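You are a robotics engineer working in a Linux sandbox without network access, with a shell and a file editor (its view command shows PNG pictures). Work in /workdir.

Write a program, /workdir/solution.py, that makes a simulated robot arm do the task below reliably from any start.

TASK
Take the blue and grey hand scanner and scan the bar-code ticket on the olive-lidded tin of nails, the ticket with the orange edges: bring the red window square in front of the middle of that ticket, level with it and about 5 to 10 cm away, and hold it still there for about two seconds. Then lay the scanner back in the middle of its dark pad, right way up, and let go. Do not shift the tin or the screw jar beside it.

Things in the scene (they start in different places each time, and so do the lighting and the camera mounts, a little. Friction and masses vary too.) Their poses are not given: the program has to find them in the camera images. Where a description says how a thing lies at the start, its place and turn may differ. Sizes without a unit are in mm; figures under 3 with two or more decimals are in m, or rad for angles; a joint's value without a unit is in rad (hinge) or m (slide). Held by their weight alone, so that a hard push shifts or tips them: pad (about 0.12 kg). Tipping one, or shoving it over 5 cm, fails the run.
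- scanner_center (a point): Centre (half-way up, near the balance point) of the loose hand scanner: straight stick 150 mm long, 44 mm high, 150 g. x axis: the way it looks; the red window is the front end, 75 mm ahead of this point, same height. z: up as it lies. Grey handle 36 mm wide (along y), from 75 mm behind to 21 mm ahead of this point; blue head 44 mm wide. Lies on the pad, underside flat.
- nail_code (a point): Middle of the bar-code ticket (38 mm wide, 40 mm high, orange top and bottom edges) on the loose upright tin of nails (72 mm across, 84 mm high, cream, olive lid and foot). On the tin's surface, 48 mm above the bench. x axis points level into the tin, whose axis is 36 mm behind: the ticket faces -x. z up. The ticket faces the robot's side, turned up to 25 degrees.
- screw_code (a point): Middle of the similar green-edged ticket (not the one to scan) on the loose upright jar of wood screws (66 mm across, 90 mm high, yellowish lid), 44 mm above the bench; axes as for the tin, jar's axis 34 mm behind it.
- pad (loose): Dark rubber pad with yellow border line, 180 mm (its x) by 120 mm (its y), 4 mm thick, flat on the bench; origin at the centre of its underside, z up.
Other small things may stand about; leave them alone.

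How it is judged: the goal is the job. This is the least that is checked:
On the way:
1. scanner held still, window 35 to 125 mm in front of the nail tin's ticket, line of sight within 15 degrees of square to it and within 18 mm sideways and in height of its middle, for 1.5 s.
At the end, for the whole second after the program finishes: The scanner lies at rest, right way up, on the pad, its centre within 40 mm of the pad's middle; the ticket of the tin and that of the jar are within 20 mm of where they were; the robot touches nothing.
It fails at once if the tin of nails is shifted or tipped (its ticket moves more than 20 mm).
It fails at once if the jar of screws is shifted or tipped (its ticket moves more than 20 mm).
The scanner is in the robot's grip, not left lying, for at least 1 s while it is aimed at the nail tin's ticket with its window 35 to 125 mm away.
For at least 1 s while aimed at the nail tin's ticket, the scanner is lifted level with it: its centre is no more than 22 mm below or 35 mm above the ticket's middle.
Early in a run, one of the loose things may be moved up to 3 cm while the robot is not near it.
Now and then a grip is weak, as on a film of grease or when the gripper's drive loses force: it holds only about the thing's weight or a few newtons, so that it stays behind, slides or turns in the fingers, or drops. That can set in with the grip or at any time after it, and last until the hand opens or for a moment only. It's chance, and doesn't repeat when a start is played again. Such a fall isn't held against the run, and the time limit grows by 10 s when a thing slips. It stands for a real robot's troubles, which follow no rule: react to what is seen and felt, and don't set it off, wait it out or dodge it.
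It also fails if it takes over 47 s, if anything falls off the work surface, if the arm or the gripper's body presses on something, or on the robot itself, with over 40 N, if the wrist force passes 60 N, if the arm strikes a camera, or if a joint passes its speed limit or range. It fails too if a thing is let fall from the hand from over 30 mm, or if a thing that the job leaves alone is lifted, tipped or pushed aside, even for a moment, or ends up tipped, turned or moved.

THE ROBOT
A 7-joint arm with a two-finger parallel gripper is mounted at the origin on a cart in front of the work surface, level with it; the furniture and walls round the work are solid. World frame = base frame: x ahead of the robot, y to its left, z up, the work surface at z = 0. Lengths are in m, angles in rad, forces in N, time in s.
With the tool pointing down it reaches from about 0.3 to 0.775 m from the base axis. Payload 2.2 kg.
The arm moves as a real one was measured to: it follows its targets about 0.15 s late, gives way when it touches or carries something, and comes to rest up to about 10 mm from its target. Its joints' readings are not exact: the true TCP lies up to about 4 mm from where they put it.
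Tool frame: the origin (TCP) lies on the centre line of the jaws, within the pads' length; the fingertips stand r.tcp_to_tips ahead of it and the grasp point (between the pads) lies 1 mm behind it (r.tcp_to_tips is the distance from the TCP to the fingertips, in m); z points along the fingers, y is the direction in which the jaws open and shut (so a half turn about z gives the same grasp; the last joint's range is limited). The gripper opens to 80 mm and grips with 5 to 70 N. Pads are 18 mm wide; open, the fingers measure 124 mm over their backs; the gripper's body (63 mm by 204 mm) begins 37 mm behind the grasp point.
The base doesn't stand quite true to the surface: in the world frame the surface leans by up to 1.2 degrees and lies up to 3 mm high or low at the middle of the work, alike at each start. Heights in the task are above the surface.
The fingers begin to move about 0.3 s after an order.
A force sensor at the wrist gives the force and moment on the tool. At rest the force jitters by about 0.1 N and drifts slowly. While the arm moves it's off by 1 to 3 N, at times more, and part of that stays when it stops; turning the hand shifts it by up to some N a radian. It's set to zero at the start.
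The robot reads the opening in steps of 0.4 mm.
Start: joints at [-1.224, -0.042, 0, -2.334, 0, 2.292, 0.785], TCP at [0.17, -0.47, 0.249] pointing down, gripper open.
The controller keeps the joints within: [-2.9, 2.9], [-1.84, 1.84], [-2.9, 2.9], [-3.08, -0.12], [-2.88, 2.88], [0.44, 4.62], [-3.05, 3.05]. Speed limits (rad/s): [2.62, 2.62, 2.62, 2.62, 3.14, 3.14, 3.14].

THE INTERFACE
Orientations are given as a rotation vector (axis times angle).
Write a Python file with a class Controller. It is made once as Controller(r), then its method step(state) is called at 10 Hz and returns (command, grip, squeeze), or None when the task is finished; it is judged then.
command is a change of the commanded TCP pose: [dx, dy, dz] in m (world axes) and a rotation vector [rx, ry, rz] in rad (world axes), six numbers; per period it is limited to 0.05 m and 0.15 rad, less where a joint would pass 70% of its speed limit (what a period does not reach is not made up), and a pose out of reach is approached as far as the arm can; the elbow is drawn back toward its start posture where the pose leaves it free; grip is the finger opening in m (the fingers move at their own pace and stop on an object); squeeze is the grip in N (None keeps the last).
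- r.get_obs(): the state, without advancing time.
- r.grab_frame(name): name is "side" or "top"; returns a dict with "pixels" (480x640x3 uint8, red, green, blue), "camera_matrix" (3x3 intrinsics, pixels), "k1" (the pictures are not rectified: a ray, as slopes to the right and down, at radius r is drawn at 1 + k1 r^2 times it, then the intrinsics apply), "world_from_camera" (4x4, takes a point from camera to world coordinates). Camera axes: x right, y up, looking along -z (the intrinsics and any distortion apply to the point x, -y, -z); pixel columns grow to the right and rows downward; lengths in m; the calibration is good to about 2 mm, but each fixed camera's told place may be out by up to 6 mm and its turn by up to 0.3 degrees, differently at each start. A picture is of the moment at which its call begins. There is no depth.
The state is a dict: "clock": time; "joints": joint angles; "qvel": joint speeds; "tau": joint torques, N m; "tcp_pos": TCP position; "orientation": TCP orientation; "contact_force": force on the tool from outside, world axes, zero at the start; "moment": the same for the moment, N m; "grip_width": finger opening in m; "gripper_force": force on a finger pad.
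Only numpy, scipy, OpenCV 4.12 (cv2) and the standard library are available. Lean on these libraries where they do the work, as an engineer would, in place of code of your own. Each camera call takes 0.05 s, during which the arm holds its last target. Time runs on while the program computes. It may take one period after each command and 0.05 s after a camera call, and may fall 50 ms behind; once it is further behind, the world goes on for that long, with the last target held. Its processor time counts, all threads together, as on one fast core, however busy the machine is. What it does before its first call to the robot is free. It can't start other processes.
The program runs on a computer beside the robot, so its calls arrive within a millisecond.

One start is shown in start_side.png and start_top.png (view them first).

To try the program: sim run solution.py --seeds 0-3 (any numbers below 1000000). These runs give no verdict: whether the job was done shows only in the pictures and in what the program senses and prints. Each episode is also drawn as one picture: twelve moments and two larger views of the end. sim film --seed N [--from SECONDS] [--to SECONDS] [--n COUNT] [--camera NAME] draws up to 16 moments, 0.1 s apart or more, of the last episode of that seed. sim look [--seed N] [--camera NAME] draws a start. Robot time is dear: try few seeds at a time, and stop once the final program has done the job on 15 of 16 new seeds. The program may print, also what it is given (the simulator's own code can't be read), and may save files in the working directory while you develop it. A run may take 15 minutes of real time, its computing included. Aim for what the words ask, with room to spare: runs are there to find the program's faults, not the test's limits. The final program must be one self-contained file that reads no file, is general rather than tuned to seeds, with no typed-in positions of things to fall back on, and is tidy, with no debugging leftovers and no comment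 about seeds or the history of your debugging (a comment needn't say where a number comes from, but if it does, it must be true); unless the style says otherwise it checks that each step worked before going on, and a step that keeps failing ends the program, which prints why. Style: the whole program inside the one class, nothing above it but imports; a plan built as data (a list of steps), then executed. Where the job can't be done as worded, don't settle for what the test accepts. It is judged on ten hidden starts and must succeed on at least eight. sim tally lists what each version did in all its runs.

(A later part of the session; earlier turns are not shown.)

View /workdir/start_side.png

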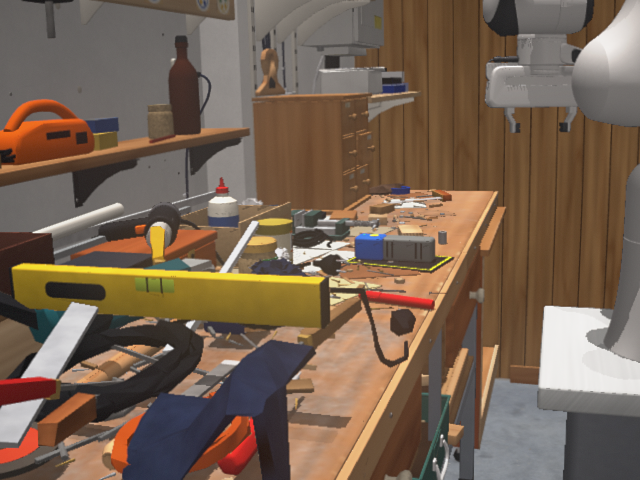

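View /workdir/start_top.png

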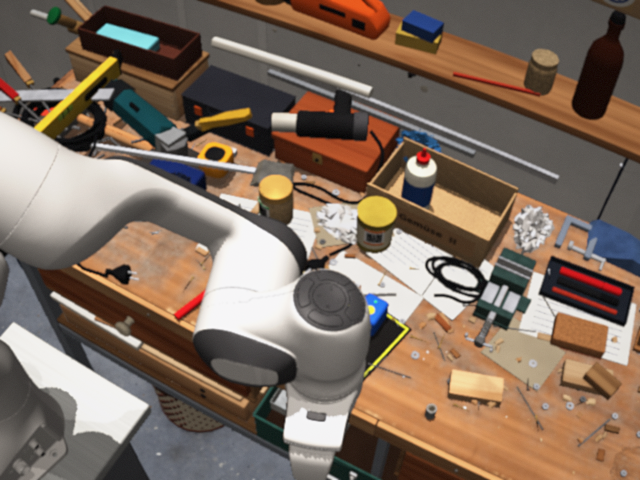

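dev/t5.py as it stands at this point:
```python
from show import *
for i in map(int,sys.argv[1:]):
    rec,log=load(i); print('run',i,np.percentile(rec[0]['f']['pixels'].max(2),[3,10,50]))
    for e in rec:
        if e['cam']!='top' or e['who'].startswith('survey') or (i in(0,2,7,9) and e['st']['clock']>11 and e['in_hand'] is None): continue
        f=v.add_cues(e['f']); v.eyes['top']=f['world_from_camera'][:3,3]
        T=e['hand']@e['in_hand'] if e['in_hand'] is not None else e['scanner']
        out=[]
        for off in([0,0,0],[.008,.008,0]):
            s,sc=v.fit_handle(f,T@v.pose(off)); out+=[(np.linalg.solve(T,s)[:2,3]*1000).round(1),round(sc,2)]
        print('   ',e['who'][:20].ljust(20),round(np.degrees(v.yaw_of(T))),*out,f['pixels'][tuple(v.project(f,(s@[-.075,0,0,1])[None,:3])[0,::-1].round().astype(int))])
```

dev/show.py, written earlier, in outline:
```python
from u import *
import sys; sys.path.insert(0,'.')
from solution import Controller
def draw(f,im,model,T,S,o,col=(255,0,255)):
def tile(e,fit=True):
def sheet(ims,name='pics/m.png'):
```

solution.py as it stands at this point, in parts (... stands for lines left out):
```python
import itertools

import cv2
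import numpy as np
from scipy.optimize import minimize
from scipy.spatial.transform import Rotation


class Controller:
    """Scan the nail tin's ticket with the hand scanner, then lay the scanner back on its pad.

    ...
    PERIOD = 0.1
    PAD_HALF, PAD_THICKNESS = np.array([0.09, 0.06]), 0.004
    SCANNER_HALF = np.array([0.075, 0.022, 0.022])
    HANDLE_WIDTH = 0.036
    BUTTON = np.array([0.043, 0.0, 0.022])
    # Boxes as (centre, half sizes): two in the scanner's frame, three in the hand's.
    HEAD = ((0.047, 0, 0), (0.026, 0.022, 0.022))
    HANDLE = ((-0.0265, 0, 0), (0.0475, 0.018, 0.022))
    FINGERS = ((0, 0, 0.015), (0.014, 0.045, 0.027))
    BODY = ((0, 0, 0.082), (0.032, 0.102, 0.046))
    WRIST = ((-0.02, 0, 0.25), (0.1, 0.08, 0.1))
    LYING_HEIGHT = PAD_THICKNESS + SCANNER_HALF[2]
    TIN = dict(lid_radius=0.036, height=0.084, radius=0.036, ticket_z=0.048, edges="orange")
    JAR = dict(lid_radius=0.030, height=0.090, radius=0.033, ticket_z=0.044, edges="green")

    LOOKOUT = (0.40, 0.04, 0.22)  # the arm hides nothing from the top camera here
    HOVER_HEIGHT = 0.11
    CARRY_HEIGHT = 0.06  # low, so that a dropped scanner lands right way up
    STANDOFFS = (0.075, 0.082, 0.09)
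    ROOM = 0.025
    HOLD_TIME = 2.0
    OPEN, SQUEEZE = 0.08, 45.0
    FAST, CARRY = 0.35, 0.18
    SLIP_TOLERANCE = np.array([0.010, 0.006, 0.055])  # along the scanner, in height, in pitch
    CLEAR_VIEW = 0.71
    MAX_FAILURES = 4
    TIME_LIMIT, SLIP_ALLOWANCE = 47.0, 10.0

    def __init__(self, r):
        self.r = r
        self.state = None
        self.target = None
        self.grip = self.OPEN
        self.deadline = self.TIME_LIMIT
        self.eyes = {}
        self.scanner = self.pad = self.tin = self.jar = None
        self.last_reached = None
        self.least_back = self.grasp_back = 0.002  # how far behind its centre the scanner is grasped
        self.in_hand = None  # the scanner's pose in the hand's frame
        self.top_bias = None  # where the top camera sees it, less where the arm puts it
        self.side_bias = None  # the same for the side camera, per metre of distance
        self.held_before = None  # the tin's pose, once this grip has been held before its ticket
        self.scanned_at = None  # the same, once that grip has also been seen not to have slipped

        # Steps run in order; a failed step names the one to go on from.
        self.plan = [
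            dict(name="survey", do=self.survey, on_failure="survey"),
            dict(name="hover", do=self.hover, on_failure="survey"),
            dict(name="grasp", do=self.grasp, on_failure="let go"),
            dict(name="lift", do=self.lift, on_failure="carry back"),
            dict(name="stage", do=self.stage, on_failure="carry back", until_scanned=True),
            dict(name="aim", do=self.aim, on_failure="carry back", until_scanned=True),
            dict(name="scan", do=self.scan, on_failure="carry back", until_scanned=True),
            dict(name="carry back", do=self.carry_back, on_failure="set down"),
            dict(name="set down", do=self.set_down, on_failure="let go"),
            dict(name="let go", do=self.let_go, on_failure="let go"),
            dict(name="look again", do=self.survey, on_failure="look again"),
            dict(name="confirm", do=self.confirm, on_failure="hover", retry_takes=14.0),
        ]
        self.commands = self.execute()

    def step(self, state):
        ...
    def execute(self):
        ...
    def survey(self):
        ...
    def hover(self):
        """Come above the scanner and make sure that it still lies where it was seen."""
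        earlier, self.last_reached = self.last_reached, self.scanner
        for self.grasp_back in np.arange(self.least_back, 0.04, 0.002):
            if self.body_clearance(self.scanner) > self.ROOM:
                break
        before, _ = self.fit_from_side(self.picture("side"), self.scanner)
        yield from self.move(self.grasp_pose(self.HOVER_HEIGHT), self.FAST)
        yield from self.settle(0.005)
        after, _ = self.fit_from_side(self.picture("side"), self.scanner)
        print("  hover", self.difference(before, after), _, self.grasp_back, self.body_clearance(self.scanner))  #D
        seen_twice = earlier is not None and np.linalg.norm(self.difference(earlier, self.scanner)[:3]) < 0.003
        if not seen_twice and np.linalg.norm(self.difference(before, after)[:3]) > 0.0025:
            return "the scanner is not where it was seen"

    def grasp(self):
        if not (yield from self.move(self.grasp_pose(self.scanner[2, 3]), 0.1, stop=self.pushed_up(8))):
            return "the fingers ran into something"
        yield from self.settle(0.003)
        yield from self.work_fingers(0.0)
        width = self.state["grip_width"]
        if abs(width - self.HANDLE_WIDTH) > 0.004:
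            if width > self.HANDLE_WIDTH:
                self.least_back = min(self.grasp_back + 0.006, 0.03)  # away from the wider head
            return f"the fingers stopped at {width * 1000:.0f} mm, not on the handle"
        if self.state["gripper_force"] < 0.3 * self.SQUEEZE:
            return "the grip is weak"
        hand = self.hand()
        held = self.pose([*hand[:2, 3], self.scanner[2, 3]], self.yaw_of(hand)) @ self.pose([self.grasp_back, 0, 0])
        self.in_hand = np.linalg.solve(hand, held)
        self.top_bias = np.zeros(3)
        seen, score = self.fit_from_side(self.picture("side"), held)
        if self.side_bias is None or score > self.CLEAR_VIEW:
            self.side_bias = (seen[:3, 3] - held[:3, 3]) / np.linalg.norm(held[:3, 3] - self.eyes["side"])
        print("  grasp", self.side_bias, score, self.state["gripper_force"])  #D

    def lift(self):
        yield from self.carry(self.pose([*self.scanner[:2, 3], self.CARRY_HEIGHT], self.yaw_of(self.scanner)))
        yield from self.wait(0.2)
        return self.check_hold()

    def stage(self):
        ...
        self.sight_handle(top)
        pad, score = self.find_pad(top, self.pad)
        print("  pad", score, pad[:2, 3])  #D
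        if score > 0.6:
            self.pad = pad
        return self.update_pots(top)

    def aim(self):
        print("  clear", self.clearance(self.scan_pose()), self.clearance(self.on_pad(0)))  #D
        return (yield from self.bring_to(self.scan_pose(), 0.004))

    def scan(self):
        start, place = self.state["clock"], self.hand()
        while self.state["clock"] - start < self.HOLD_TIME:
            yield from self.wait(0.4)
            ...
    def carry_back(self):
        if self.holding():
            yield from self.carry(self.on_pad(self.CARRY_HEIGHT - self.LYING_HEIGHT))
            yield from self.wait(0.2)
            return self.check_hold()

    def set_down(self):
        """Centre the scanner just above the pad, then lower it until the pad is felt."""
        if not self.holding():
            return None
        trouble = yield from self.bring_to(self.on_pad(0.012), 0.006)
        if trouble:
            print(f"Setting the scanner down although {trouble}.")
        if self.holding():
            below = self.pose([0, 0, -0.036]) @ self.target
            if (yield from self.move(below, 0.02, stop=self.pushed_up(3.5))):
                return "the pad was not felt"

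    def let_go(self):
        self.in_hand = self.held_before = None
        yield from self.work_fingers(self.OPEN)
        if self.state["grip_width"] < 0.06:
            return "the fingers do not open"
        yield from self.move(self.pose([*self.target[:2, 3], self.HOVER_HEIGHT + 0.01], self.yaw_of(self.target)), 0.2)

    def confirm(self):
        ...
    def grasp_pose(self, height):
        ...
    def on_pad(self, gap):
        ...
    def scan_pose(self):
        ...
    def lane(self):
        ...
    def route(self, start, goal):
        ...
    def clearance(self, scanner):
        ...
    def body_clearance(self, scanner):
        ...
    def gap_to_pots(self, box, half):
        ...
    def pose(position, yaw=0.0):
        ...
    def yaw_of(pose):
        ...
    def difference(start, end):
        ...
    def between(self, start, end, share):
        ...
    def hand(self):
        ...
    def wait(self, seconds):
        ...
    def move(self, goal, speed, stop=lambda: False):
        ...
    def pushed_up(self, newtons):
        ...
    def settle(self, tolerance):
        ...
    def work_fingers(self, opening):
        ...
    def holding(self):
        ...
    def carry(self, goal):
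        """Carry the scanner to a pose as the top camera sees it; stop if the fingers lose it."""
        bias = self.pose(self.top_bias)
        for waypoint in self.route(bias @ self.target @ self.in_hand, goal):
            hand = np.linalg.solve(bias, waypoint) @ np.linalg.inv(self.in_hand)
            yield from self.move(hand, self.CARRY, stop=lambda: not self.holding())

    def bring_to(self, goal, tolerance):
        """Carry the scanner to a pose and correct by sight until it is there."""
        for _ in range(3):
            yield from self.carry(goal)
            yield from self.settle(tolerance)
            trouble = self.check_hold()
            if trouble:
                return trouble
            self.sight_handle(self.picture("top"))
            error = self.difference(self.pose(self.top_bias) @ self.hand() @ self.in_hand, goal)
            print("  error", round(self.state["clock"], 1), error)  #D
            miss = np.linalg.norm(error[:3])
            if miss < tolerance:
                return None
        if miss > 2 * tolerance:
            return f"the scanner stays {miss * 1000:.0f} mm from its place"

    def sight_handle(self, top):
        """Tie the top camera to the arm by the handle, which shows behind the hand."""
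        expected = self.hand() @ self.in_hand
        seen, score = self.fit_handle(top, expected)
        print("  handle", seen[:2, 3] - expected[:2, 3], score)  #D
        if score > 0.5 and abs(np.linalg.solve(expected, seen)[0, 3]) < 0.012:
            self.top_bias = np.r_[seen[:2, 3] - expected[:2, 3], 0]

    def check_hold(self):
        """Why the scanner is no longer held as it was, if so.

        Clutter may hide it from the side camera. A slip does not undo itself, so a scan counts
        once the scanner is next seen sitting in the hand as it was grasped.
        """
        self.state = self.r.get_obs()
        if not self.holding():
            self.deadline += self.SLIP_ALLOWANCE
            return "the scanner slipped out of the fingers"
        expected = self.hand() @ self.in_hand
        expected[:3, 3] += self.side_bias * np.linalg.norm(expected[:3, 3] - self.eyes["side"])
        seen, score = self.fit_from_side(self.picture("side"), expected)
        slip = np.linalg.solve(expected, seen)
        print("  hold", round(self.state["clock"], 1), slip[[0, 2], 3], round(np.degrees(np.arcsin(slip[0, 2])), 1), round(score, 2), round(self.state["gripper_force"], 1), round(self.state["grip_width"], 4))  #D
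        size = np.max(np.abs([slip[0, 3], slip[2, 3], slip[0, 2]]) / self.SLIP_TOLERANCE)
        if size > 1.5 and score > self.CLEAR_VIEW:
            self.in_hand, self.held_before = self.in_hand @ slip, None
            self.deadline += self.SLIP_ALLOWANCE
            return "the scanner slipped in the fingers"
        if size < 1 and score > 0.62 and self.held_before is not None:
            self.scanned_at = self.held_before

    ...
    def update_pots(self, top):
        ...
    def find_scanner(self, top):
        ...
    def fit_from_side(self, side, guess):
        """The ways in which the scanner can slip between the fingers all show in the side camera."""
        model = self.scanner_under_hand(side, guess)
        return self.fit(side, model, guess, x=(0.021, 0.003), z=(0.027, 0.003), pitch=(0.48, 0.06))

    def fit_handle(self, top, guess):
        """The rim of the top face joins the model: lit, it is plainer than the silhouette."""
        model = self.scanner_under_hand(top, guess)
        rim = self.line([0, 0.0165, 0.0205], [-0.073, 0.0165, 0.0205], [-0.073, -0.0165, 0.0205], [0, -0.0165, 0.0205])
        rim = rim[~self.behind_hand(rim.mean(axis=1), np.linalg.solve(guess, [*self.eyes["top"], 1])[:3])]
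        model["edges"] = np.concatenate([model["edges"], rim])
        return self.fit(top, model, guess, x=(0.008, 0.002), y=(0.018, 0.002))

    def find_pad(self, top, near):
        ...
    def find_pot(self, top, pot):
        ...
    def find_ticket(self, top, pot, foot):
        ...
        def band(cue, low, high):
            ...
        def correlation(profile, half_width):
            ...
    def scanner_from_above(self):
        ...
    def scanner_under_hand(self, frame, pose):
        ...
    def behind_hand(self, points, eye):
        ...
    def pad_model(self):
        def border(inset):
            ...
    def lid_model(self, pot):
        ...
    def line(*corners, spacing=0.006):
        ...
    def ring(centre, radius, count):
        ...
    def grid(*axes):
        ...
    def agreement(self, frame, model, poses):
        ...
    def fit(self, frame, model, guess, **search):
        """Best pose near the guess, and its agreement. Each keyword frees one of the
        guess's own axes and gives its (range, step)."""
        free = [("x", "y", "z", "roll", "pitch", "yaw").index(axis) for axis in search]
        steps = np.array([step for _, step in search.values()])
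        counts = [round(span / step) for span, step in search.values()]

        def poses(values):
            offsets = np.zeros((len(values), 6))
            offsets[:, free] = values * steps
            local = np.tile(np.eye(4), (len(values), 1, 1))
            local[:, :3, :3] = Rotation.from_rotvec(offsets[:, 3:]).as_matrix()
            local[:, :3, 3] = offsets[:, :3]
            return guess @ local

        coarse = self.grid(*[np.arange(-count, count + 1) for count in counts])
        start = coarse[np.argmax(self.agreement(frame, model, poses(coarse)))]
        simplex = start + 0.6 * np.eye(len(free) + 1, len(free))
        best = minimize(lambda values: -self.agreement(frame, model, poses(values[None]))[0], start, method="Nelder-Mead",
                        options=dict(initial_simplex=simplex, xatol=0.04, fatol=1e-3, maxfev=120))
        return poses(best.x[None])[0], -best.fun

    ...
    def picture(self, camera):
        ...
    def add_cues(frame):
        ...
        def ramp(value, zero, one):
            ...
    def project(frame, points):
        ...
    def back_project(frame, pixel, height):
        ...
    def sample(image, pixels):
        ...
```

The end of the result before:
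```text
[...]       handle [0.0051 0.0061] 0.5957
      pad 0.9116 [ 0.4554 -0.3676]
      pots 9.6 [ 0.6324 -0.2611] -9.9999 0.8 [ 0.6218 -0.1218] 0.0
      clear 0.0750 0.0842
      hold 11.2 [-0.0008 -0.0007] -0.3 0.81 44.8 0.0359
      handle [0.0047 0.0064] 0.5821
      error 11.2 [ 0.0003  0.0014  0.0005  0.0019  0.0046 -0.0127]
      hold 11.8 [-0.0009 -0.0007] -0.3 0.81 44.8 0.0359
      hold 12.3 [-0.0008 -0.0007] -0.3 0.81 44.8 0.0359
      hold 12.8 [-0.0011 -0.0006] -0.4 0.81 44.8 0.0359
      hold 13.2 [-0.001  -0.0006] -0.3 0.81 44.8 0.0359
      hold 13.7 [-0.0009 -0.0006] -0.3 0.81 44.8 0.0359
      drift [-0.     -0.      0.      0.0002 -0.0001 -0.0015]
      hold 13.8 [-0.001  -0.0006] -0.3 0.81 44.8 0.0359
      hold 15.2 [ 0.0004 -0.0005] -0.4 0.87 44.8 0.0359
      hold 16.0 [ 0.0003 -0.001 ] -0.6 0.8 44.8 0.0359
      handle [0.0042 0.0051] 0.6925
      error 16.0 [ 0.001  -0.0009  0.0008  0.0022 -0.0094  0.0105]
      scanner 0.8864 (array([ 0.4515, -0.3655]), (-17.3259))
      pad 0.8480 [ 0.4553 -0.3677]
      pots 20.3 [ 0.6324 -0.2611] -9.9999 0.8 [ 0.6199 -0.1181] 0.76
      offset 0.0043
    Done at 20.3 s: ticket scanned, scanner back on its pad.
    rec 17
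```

```bash
cd /workdir; python3 dev/show.py 12:6.5:7.5 12:13.6:19 15:11:14.2 14:9:11; cp pics/m.png pics/m2.png; sim film --seed 5 --from 13 --to 29 --n 12 --camera top
```

View /workdir/pics/m2.png

```text
picture: /workdir/pics/part_0_5.png
```

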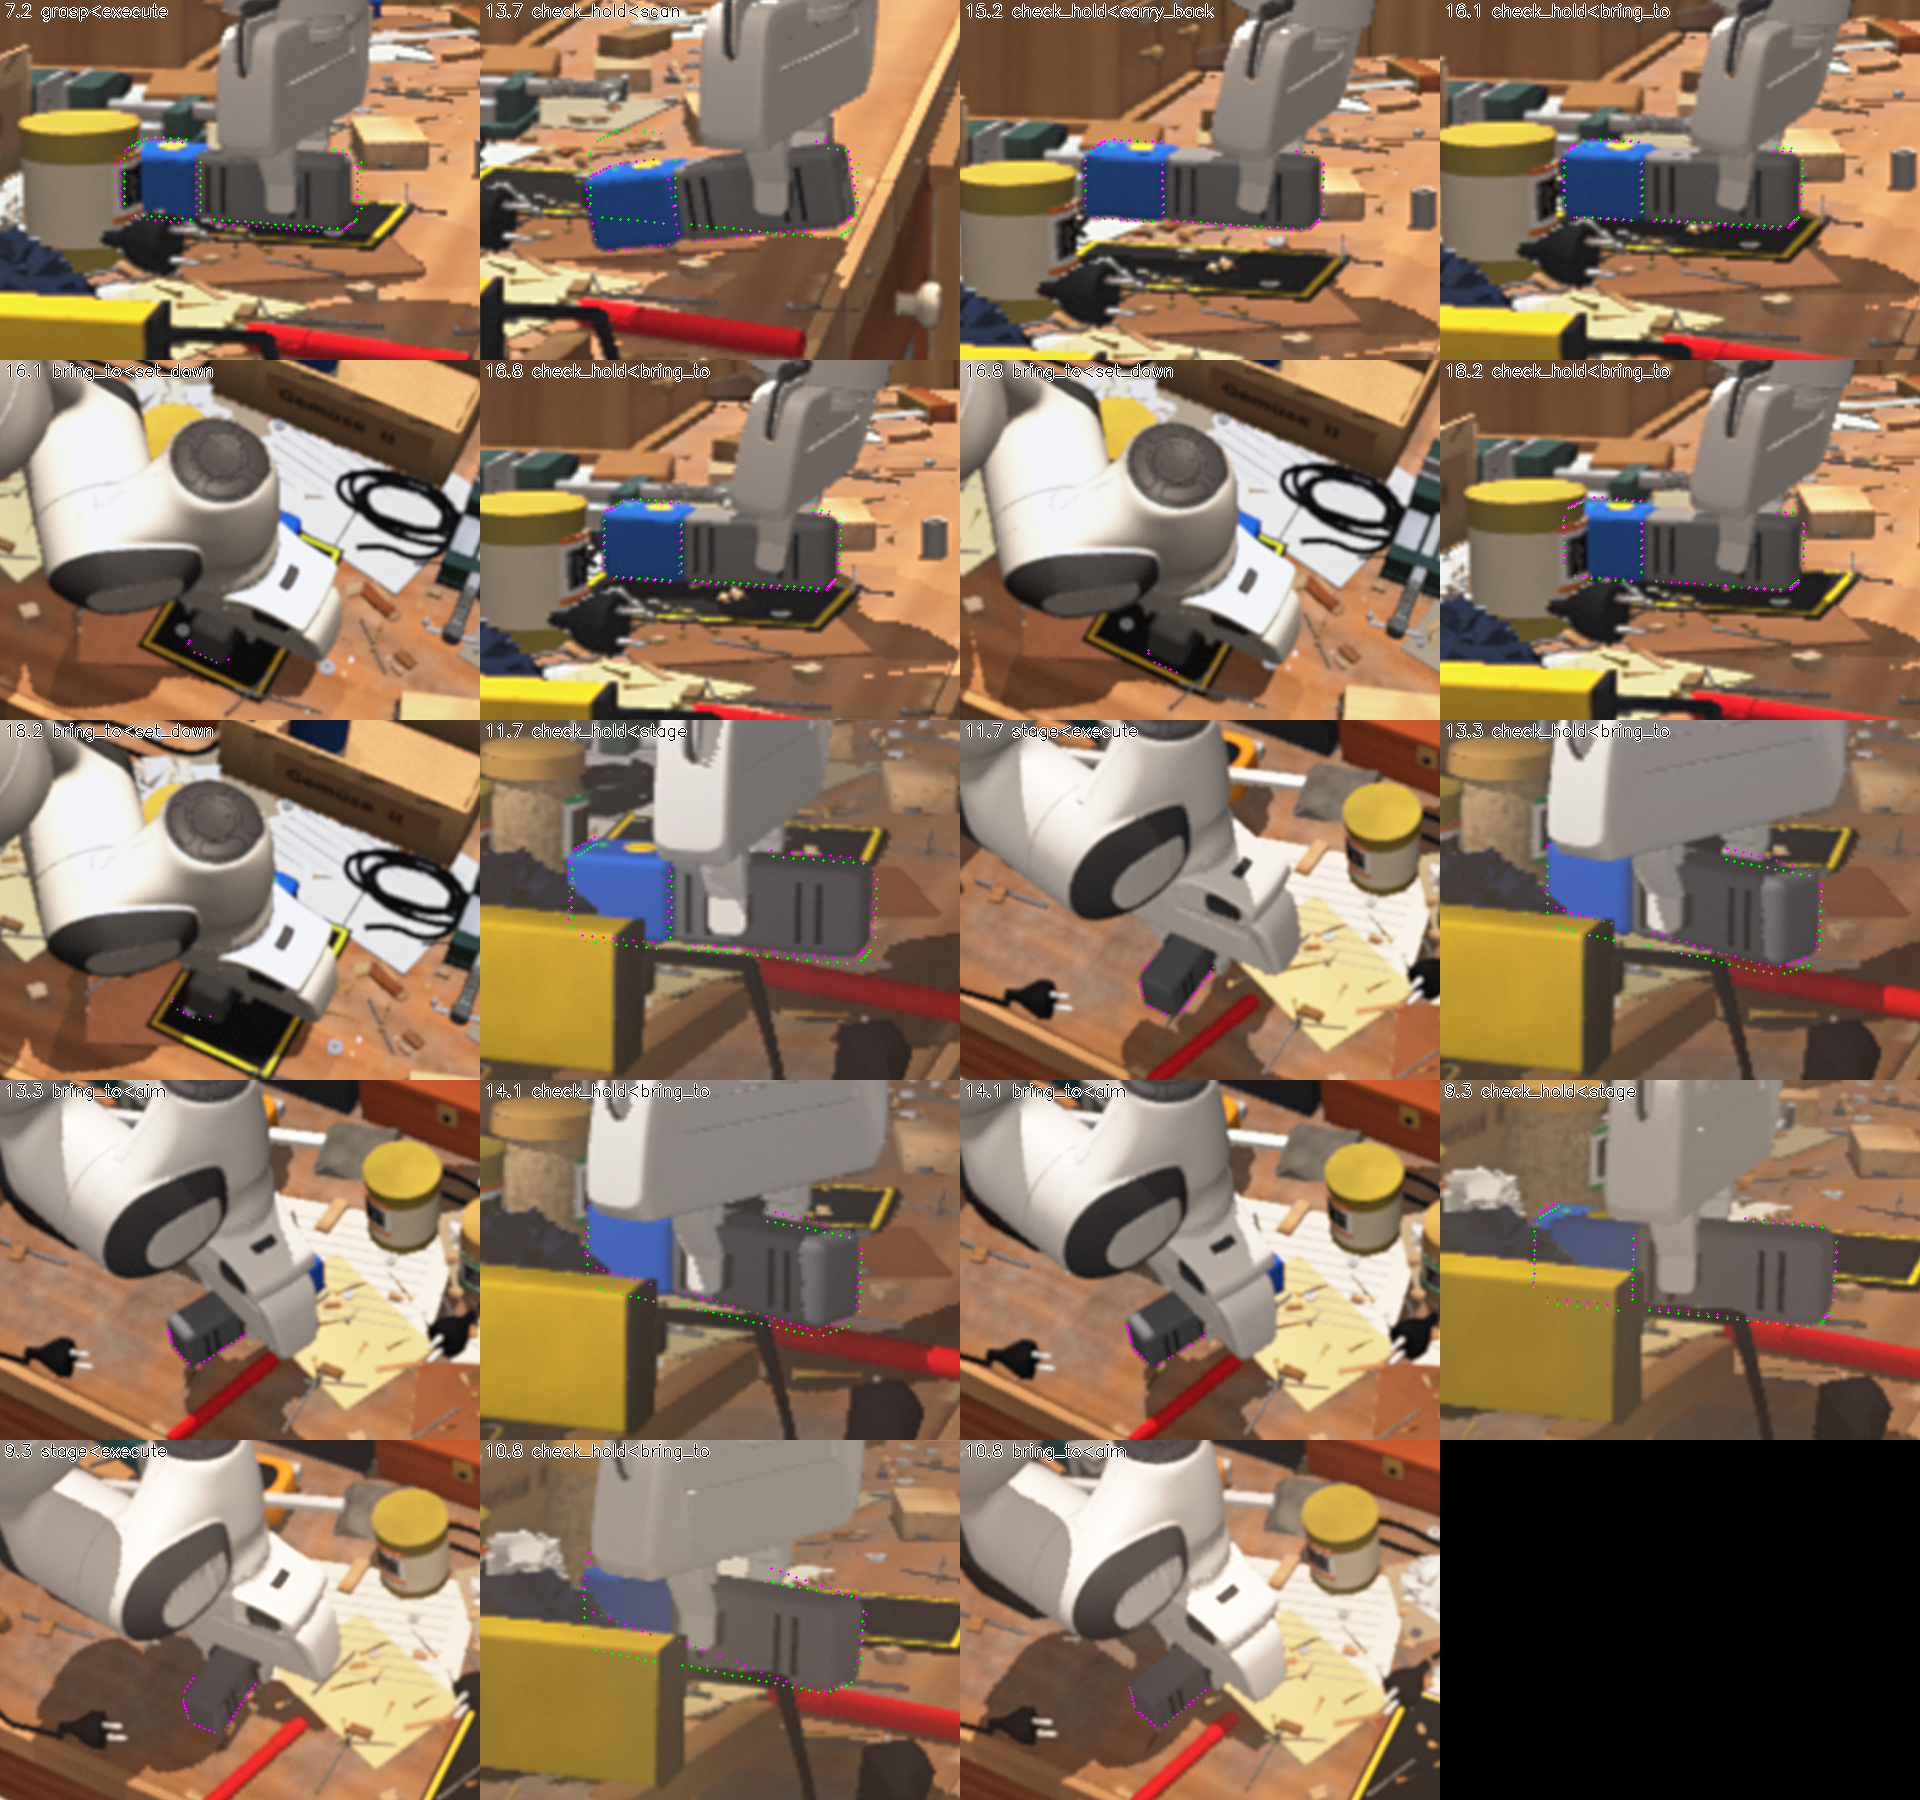

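```bash
cd /workdir; python3 - <<'E'
s=open('solution.py').read()
def rep(a,b):
    global s
    assert s.count(a)==1,a
    s=s.replace(a,b)
a=s.index('    def bring_to'); b=s.index('    def sight_handle')
s=s[:a]+s[b:]
rep('''        return (yield from self.bring_to(self.scan_pose(), 0.004))
''','''        goal = self.scan_pose()
        for _ in range(3):
            yield from self.carry(goal)
            yield from self.settle(0.003)
            trouble = self.check_hold()
            if trouble:
                return trouble
            self.sight_handle(self.picture("top"))
            error = self.difference(self.pose(self.top_bias) @ self.hand() @ self.in_hand, goal)
            print("  error", round(self.state["clock"], 1), error)  #D
            miss = np.linalg.norm(error[:3])
            if miss < 0.004:
                return None
        if miss > 0.008:
            return f"the scanner stays {miss * 1000:.0f} mm from its place before the ticket"
''')
rep('''    def aim(self):
''','''    def aim(self):
        """Bring the window square before the ticket, correcting by sight."""
''')
a=s.index('        if not self.holding():\n            return None\n        trouble = yield from self.bring_to'); b=s.index('    def let_go')
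s=s[:a]+'''        if self.holding():
            yield from self.carry(self.on_pad(0.014))
            yield from self.settle(0.005)
        if self.holding():
            below = self.pose([0, 0, -0.04]) @ self.target
            if (yield from self.move(below, 0.022, stop=self.pushed_up(3.5))):
                return "the pad was not felt"

'''+s[b:]
rep("        self.top_bias = np.zeros(3)\n","")
rep("self.top_bias = None  #","self.top_bias = np.zeros(3)  #")
rep('''        yield from self.carry(self.pose([*self.scanner[:2, 3], self.CARRY_HEIGHT], self.yaw_of(self.scanner)))
        yield from self.wait(0.2)
        return self.check_hold()
''','''        raised = self.pose([0, 0, self.CARRY_HEIGHT - self.scanner[2, 3]]) @ self.target
        yield from self.move(raised, self.CARRY)
        yield from self.wait(0.3)
        return self.check_hold(alarm=1.0)
''')
rep('''            yield from self.wait(0.2)
            return self.check_hold()''','''            yield from self.wait(0.2)
            return self.check_hold(alarm=1.0)''')
rep("def check_hold(self):","def check_hold(self, alarm=1.5):")
rep('''        """Why the scanner is no longer held as it was, if so.
''','''        """Why the scanner is no longer held as it was, if so; alarm is in slip tolerances.
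''')
rep("        if size > 1.5 and score > self.CLEAR_VIEW:\n","        risen = slip[2, 3] > 0.004  # not a slip, but clutter cutting off its underside\n        if size > alarm and score > self.CLEAR_VIEW and not risen:\n")
rep("x=(0.021, 0.003), z=(0.027, 0.003)","x=(0.027, 0.003), z=(0.027, 0.003)")
rep('''        model = self.scanner_under_hand(top, guess)
        rim''','''        model = self.scanner_under_hand(top, guess)
        if len(model.get("grey", ())) < 12:
            return guess, 0.0
        rim''')
rep("WRIST = ((-0.02, 0, 0.25), (0.1, 0.08, 0.1))","WRIST = ((-0.02, 0, 0.26), (0.09, 0.07, 0.09))")
rep("FAST, CARRY = 0.35, 0.18","FAST, CARRY = 0.35, 0.2")
open('solution.py','w').write(s)
E
cat > dev/drop.py <<'E'

Rec=Controller
class Controller(Rec):
    def step(s,st):
        out=super().step(st)
        import sys
        if out is None: return None
        cur=s.commands.gi_yieldfrom.gi_code.co_name
        if cur==WHEN and not hasattr(s,'t0'): s.t0=st['clock']+DELAY
        if hasattr(s,'t0') and s.t0<=st['clock']<s.t0+0.3: print('  ## opening',st['clock']); return out[0],0.046,out[2]
        return out
E
cat > dev/drop.sh <<'E'
cd /workdir; (cat solution.py dev/tail.py; echo "WHEN='$2'; DELAY=$3"; cat dev/drop.py) > dev/recdrop.py; sim run dev/recdrop.py --seeds $1
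E
cat > dev/f.sh <<'E'
grep -v "^1 run\|drawn" | sed 's/np.float64//; s/\(\.[0-9]\{4\}\)[0-9]*/\1/g'
E
python3 dev/t5.py 12 14 15 | grep -v hover; (bash dev/drop.sh 0 scan 0.3; bash dev/drop.sh 1 stage 0.2;  bash dev/drop.sh 11 carry_back 0.6) | bash dev/f.sh
```

```text
run 12 [ 28.   49.9 125. ]
    stage<execute        1 [ 4.3 -1.7] 0.54 [ 4.3 -1.8] 0.54 [39 36 34]
    bring_to<aim         -10 [ 6.5 -0.3] 0.55 [ 6.4 -0.4] 0.54 [41 39 37]
    bring_to<set_down    -3 [ 3.2 12. ] 0.49 [ 3.1 12. ] 0.49 [34 32 30]
    bring_to<set_down    -3 [-0.5 -1.4] 0.5 [18.3 15.2] 0.52 [66 61 59]
    bring_to<set_down    -3 [-2.6 -1.7] 0.48 [-0.1 -1.2] 0.48 [36 35 32]
    stage<execute        1 [ 4.3 -1.7] 0.62 [ 4.3 -1.7] 0.61 [40 37 35]
    bring_to<aim         -10 [ 4.9 -1.2] 0.64 [ 5.  -1.2] 0.64 [39 37 35]
    bring_to<set_down    -3 [ 3.8 -1.1] 0.59 [ 3.8 -0.9] 0.59 [43 40 39]
run 14 [ 44.  69. 156.]
    stage<execute        1 [5.3 2.3] 0.54 [5.4 2.4] 0.54 [77 66 63]
    bring_to<aim         -16 [4.7 2.3] 0.52 [4.5 2.5] 0.52 [76 65 63]
    bring_to<set_down    3 [3.3 2.1] 0.71 [3.4 2.1] 0.71 [83 73 69]
run 15 [ 31.  53. 139.]
    stage<execute        1 [2.8 1.5] 0.75 [2.8 1.5] 0.75 [59 56 58]
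    bring_to<aim         -21 [ 3.2 -1.9] 0.77 [ 3.2 -1.9] 0.77 [51 51 52]
    bring_to<aim         -21 [ 3. -2.] 0.78 [ 3. -2.] 0.78 [52 52 54]
    bring_to<set_down    7 [1.7 3. ] 0.69 [1.7 3.1] 0.69 [52 51 51]
seed 0: ran (45.11 s, 3.01 s of it while the program computed)
  peaks (forces smoothed over 0.04 s; joint_speed as a share of its limit): {'wrist_N': 11.82, 'joint_speed': 0.39}
  printed:
      scanner 0.9235 (array([ 0.4095, -0.4151]), (22.6030))
      pad 0.8795 [ 0.4262 -0.4175]
      pots 1.8 [ 0.6667 -0.1458] -22.0 0.89 [ 0.6142 -0.2788] 0.7
      hover [ 0.0003  0.0001  0.0056 -0.0307  0.0737 -0.    ] 0.8177 0.002 0.1783
    4.5 s, hover: the scanner is not where it was seen
      scanner 0.9237 (array([ 0.4096, -0.4151]), (22.6697))
      pad 0.8793 [ 0.4262 -0.4175]
      pots 6.2 [ 0.6667 -0.1458] -22.0 0.89 [ 0.6142 -0.2788] 0.7
      hover [ 0.0004  0.0002  0.0056 -0.0296  0.071   0.    ] 0.8108 0.002 0.1783
      grasp [-0.0037 -0.0015 -0.0065] 0.8161 44.7157
      hold 12.2 [0.0007 0.0003] 0.7 0.82 44.7 0.0359
      hold 14.6 [-0.002   0.0004] 0.0 0.69 44.7 0.0359
      handle [0.0017 0.0025] 0.6076
      pad 0.9693 [ 0.4258 -0.4175]
      pots 14.6 [ 0.6667 -0.1458] -22.0 0.89 [ 0.6143 -0.2786] 0.7
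      clear 0.0750 0.1235
      hold 16.6 [0.0012 0.0052] -6.0 0.56 44.7 0.0359
      handle [0.0023 0.0034] 0.7134
      error 16.6 [-0.0014 -0.0005  0.0025  0.0056 -0.0008  0.0017]
      ## opening 17.0083
      ## opening 17.1083
      hold 17.2 [0.0007 0.0054] -6.3 0.56 44.7 0.0359
      ## opening 17.2083
      hold 17.7 [-0.024   0.0187] 3.7 0.56 0.0 0.0461
      hold 18.3 [-0.0013  0.0163] 5.5 0.59 45.0 0.0344
      hold 18.8 [-0.0022  0.0163] 5.5 0.59 45.0 0.0344
      drift [ 0.0014  0.0012  0.0006  0.0053 -0.0027 -0.0079]
      hold 18.9 [-0.0021  0.0164] 5.4 0.59 45.0 0.0344
    20.1 s, carry back: the scanner slipped out of the fingers
      scanner 0.8567 (array([ 0.4753, -0.1383]), (-29.3988))
      pad 0.9692 [ 0.4258 -0.4175]
      pots 22.9 [ 0.6667 -0.1458] -22.5 0.89 [ 0.6142 -0.2788] 0.7
    22.9 s, confirm: the ticket is still to be scanned
      hover [-0.0013  0.0008 -0.0085 -0.0769 -0.1365  0.    ] 0.5356 0.002 0.1031
    24.9 s, hover: the scanner is not where it was seen
      scanner 0.8559 (array([ 0.4753, -0.1382]), (-29.4468))
      pad 0.9694 [ 0.4258 -0.4175]
      pots 25.9 [ 0.667  -0.1456] -22.0 0.89 [ 0.6142 -0.2788] 0.7
      hover [ 0.0245 -0.0138 -0.0052  0.1074  0.1902 -0.    ] 0.5391 0.002 0.1031
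      grasp [-0.0037 -0.0015 -0.0065] 0.5309 44.9547
      hold 30.9 [ 0.0071 -0.006 ] -1.1 0.75 44.9 0.0359
      hold 32.2 [ 0.0043 -0.0048] -1.2 0.65 44.9 0.0359
      handle [ 0.0033 -0.0013] 0.6265
      pad 0.9694 [ 0.4258 -0.4175]
      pots 32.2 [ 0.6668 -0.1456] -22.5 0.89 [ 0.6142 -0.2788] 0.7
      clear 0.0750 0.1234
      hold 33.7 [0.0275 0.0143] 6.9 0.55 44.9 0.0359
      handle [ 0.0042 -0.0018] 0.7218
      error 33.7 [-0.0029  0.0012  0.0018  0.0001  0.0094  0.0044]
      hold 34.3 [0.0278 0.0143] 6.9 0.55 44.9 0.0359
      hold 34.8 [0.0278 0.0143] 6.8 0.54 44.9 0.0359
      hold 35.4 [0.0279 0.0141] 6.8 0.55 44.9 0.0359
      hold 35.9 [ 0.0054 -0.0047] -1.8 0.55 44.9 0.0359
      drift [-0.0003 -0.0002 -0.0001 -0.0001  0.0013 -0.0018]
      hold 36.0 [0.028  0.0141] 7.0 0.55 44.9 0.0359
      hold 38.3 [ 0.0065 -0.0045] -0.1 0.82 44.9 0.0359
      scanner 0.9237 (array([ 0.4254, -0.4126]), (13.4353))
      pad 0.9091 [ 0.4258 -0.4175]
      pots 43.7 [ 0.6669 -0.1456] -22.5 0.89 [ 0.6143 -0.2786] 0.7
      offset 0.0049
    Done at 43.7 s: ticket scanned, scanner back on its pad.
    rec 18
seed 1: ran (31.72 s, 2.07 s of it while the program computed)
  peaks (forces smoothed over 0.04 s; joint_speed as a share of its limit): {'wrist_N': 7.91, 'joint_speed': 0.34}
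  printed:
      scanner 0.9020 (array([ 0.4628, -0.4012]), (-15.4456))
      pad 0.8742 [ 0.4579 -0.3955]
      pots 1.8 [ 0.6188 -0.3404] 19.9999 0.87 [ 0.6428 -0.103 ] 0.85
      hover [-0.      0.     -0.0004 -0.002  -0.0073  0.    ] 0.8445 0.002 0.0681
      grasp [ 0.005  -0.0014  0.0002] 0.8511 44.7836
      hold 8.1 [0.0003 0.0009] -0.9 0.85 44.8 0.0359
      ## opening 8.2667
      ## opening 8.3667
      ## opening 8.4667
    9.5 s, stage: the scanner slipped out of the fingers
      scanner 0.8682 (array([ 0.4532, -0.2231]), (-3.6162))
      pad 0.9455 [ 0.457 -0.394]
      pots 12.4 [ 0.619  -0.3405] 19.75 0.87 [ 0.6428 -0.1027] 0.85
    12.4 s, confirm: the ticket is still to be scanned
      hover [-0.0001  0.      0.0005  0.0001  0.0009 -0.    ] 0.7429 0.002 0.1047
      grasp [ 0.005  -0.0003 -0.0007] 0.7439 44.6924
      hold 17.5 [ 0.0001 -0.0011] 0.2 0.78 44.7 0.0359
      hold 18.2 [ 0.0005 -0.0012] -0.1 0.8 44.7 0.0359
      handle [0.0038 0.0067] 0.6693
      pad 0.9455 [ 0.4572 -0.3941]
      pots 18.2 [ 0.6188 -0.3405] 19.9999 0.87 [0.7135 0.0256] 0.0
      clear 0.0750 0.0577
      hold 20.5 [ 0.0003 -0.0024] -0.2 0.83 44.7 0.0359
      handle [0.0015 0.0107] 0.8564
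      error 20.5 [-0.0001 -0.0045  0.0015 -0.0084  0.012   0.0014]
      hold 21.3 [ 0.0001 -0.0023] 0.4 0.83 44.7 0.0359
      handle [0.0011 0.0106] 0.8533
      error 21.3 [-0.0013 -0.0016 -0.0008 -0.0081  0.0112 -0.0001]
      hold 21.9 [ 0.0001 -0.0025] 0.2 0.83 44.7 0.0359
      hold 22.5 [ 0.0002 -0.0025] 0.2 0.83 44.7 0.0359
      hold 23.0 [ 0.0003 -0.0025] 0.2 0.83 44.7 0.0359
      hold 23.5 [ 0.0003 -0.0025] 0.2 0.83 44.7 0.0359
      drift [-0.0007 -0.0007 -0.0004 -0.0004  0.0008  0.0022]
      hold 23.7 [ 0.0003 -0.0025] 0.3 0.83 44.7 0.0359
      hold 24.8 [-0.0004 -0.0017] -0.0 0.83 44.7 0.0359
      scanner 0.9050 (array([ 0.4577, -0.3964]), (-7.4066))
      pad 0.8733 [ 0.457  -0.3941]
      pots 30.3 [ 0.619  -0.3405] 19.75 0.87 [ 0.6428 -0.1031] 0.85
      offset 0.0024
    Done at 30.3 s: ticket scanned, scanner back on its pad.
    rec 19
seed 11: ran (39.01 s, 2.11 s of it while the program computed)
  peaks (forces smoothed over 0.04 s; joint_speed as a share of its limit): {'wrist_N': 8.37, 'joint_speed': 0.41}
  printed:
      scanner 0.9097 (array([ 0.5027, -0.4433]), (10.4986))
      pad 0.8566 [ 0.5102 -0.4338]
      pots 1.8 [ 0.6107 -0.1659] -21.25 0.82 [ 0.5899 -0.2708] 0.75
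      hover [ 0.      0.     -0.0001  0.0002 -0.0013  0.    ] 0.7372 0.002 0.0683
      grasp [0.0142 0.0027 0.0022] 0.7510 44.7194
      hold 8.2 [-0.0039 -0.0114] 0.7 0.77 45.0 0.0359
    8.2 s, lift: the scanner slipped in the fingers
      hold 8.9 [-0.     -0.0004] -0.2 0.79 45.0 0.0359
      ## opening 8.9333
      scanner 0.8973 (array([ 0.511 , -0.4309]), (7.8448))
      pad 0.8834 [ 0.5103 -0.4344]
      pots 14.0 [ 0.6106 -0.1659] -21.25 0.82 [ 0.5899 -0.2708] 0.75
    14.0 s, confirm: the ticket is still to be scanned
      hover [ 0.0001  0.      0.      0.0001 -0.0005 -0.    ] 0.7534 0.002 0.0507
      grasp [0.0144 0.002  0.002 ] 0.7297 44.6554
      hold 20.3 [-0.0001 -0.0003] 0.1 0.8 44.6 0.0359
      by lane
      hold 23.7 [0.001  0.0031] -0.5 0.65 44.6 0.0359
      handle [0.0024 0.0011] 0.7526
      pad 0.9369 [ 0.5099 -0.434 ]
      pots 23.7 [ 0.6106 -0.1659] -21.25 0.82 [ 0.5899 -0.2708] 0.75
      clear 0.0750 0.0525
      hold 25.3 [0.0008 0.0066] -3.2 0.71 44.6 0.0359
      handle [ 0.0022 -0.0032] 0.7819
      error 25.3 [ 0.0002  0.0051  0.0005  0.0014 -0.0024 -0.004 ]
      hold 26.1 [0.0006 0.0066] -3.6 0.69 44.6 0.0359
      handle [ 0.0019 -0.0033] 0.7864
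      error 26.1 [-0.0002  0.002   0.0005  0.0015 -0.0025  0.0032]
      hold 26.6 [0.0007 0.0066] -3.6 0.69 44.6 0.0359
      hold 27.2 [0.0007 0.0066] -3.5 0.69 44.6 0.0359
      hold 27.7 [0.0007 0.0066] -3.6 0.69 44.6 0.0359
      hold 28.2 [0.0005 0.0066] -3.5 0.69 44.6 0.0359
      drift [ 0.      0.0001  0.      0.0001  0.     -0.0059]
      hold 28.3 [0.0006 0.0066] -3.5 0.68 44.6 0.0359
      by lane
      hold 31.7 [-0.0003  0.0002] -0.2 0.79 44.6 0.0359
      scanner 0.8951 (array([ 0.5071, -0.427 ]), (6.5830))
      pad 0.8666 [ 0.5101 -0.4338]
      pots 37.6 [ 0.6107 -0.1659] -21.25 0.82 [ 0.59  -0.271] 0.75
      offset 0.0075
    Done at 37.6 s: ticket scanned, scanner back on its pad.
    rec 20
```

```bash
cd /workdir; python3 - <<'E'
s=open('solution.py').read()
def rep(a,b):
    global s
    assert s.count(a)==1,a
    s=s.replace(a,b)
a=s.index('        start = coarse[np.argmax'); b=s.index('        return poses(best.x')
s=s[:a]+'''        scores = self.agreement(frame, model, poses(coarse))
        peaks = np.flatnonzero(scores == maximum_filter(scores.reshape([2 * count + 1 for count in counts]), 3).ravel())
        best = min((polish(coarse[peak]) for peak in peaks[np.argsort(-scores[peaks])[:3]]), key=lambda result: result.fun)
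'''+s[b:]
rep('''        coarse = self.grid(''','''        def polish(start):
            simplex = start + 0.6 * np.eye(len(free) + 1, len(free))
            return minimize(lambda values: -self.agreement(frame, model, poses(values[None]))[0], start, method="Nelder-Mead",
                            options=dict(initial_simplex=simplex, xatol=0.05, fatol=2e-3, maxfev=100))

        coarse = self.grid(''')
rep("from scipy.optimize","from scipy.ndimage import maximum_filter\nfrom scipy.optimize")
rep("        before, _ = self","        before, score = self")
rep("        if not seen_twice and np","        if score > self.PART_VIEW and not seen_twice and np")
rep("score > 0.62 and","score > self.PART_VIEW and")
rep("    CLEAR_VIEW = 0.71\n","    CLEAR_VIEW, PART_VIEW = 0.71, 0.6  # agreement of the side view: unobstructed, and partly hidden\n")
rep('''        if self.side_bias is None or score > self.CLEAR_VIEW:
''','''        self.slip_tolerance = self.SLIP_TOLERANCE * [1.6, 1.6, 1]  # when the last grip's bias has to serve
        if self.side_bias is None or score > self.CLEAR_VIEW:
            self.slip_tolerance = self.SLIP_TOLERANCE
''')
rep("]) / self.SLIP_TOLERANCE)","]) / self.slip_tolerance)")
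rep("        self.held_before = None  #","        self.slip_tolerance = None\n        self.held_before = None  #")
open('solution.py','w').write(s)
E
cat > dev/t6.py <<'E'
from show import *
import time
rec,log=load(18)
for e in rec:
    if e['who'].startswith('hover') and e['st']['clock']<12:
        f=v.add_cues(e['f']); t=time.time(); s,sc=v.fit_from_side(f,e['scanner']); print(v.difference(e['scanner'],s),sc,time.time()-t)
ims=[]
for i in (1,3,4,5,6,8,10,11,12,13,14,15,16,17):
    rec,log=load(i)
    E=[e for e in rec if e['who']=='check_hold<lift'][0]; f=v.add_cues(E['f']); tin=E['tin']; eye=f['world_from_camera'][:3,3]
    G=[e for e in rec if e['who'].startswith('grasp') and e['cam']=='side'][0]; T=G['hand']@G['in_hand']; v.grasp_back=G['in_hand'][0,3]
    s,_=v.fit_from_side(v.add_cues(G['f']),T); b=s[:3,3]-T[:3,3]
    tin=v.pose(tin[:3,3]+b*np.linalg.norm(tin[:3,3]-eye)/np.linalg.norm(T[:3,3]-eye))
    m=v.lid_model(v.TIN); m['amber']=v.ring([0,0,.084],.02,8)[:,0]
    p,sc=v.fit(f,m,tin,x=(.012,.001),z=(.012,.001)); print(i,E['tin'][:2,3],T[:2,3],((p-tin)[[0,2],3]*1000).round(1),round(sc,2))
    o=v.project(f,(tin@[0,0,.07,1])[None,:3])[0].astype(int)-[48,36]; S=5
    im=cv2.warpAffine(f['pixels'],np.float32([[S,0,(.5-o[0])*S-.5],[0,S,(.5-o[1])*S-.5]]),(480,360),flags=cv2.INTER_CUBIC)
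    draw(f,im,m,tin,S,o,(0,255,0)); draw(f,im,m,p,S,o); ims.append(im)
sheet(ims)
E
python3 dev/t6.py
```

View /workdir/pics/m.png

```text
[-0.0051 -0.0021 -0.0154  0.0201 -0.0483 -0.    ] 0.7757610082626343 0.19255280494689941
[-0.0048 -0.002  -0.0097 -0.0107  0.0257  0.    ] 0.8177495002746582 0.13956832885742188
[-0.0051 -0.0021 -0.0153  0.0202 -0.0483  0.    ] 0.7735862731933594 0.1464824676513672
[-0.0048 -0.002  -0.0097 -0.0092  0.0221 -0.    ] 0.8106032013893127 0.14481449127197266
1 [ 0.619  -0.3405] [ 0.4622 -0.401 ] [-5.1 -1. ] 0.87
3 [ 0.6697 -0.1752] [ 0.4542 -0.3846] [ 1.2 -2.9] 0.76
4 [ 0.6174 -0.2888] [ 0.4135 -0.3458] [ 1.2 -2.2] 0.88
5 [ 0.6031 -0.1504] [ 0.4804 -0.3048] [-15.4  -1.9] 0.69
6 [ 0.6667 -0.1458] [ 0.4095 -0.4146] [ 5.1 -7.5] 0.81
8 [ 0.6385 -0.1212] [ 0.468  -0.4583] [14.8 -5.9] 0.74
10 [ 0.6442 -0.1575] [ 0.4321 -0.3849] [12.9 -6.8] 0.72
11 [ 0.6419 -0.2579] [ 0.4417 -0.3484] [-12.   -1.5] 0.75
12 [ 0.564  -0.3031] [ 0.4959 -0.4019] [19.  -1.7] 0.96
13 [ 0.5739 -0.3489] [ 0.4177 -0.4399] [ 0.2 -1.6] 0.92
14 [ 0.6311 -0.1478] [ 0.4493 -0.319 ] [ 1.6 -3.9] 0.63
15 [ 0.6107 -0.1659] [ 0.5024 -0.443 ] [-11.1  -3.6] 0.56
16 [ 0.6283 -0.3181] [ 0.4204 -0.4426] [-1.1 -2.6] 0.92
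17 [ 0.6324 -0.2611] [ 0.4529 -0.3585] [-13.8  -2.5] 0.82
```

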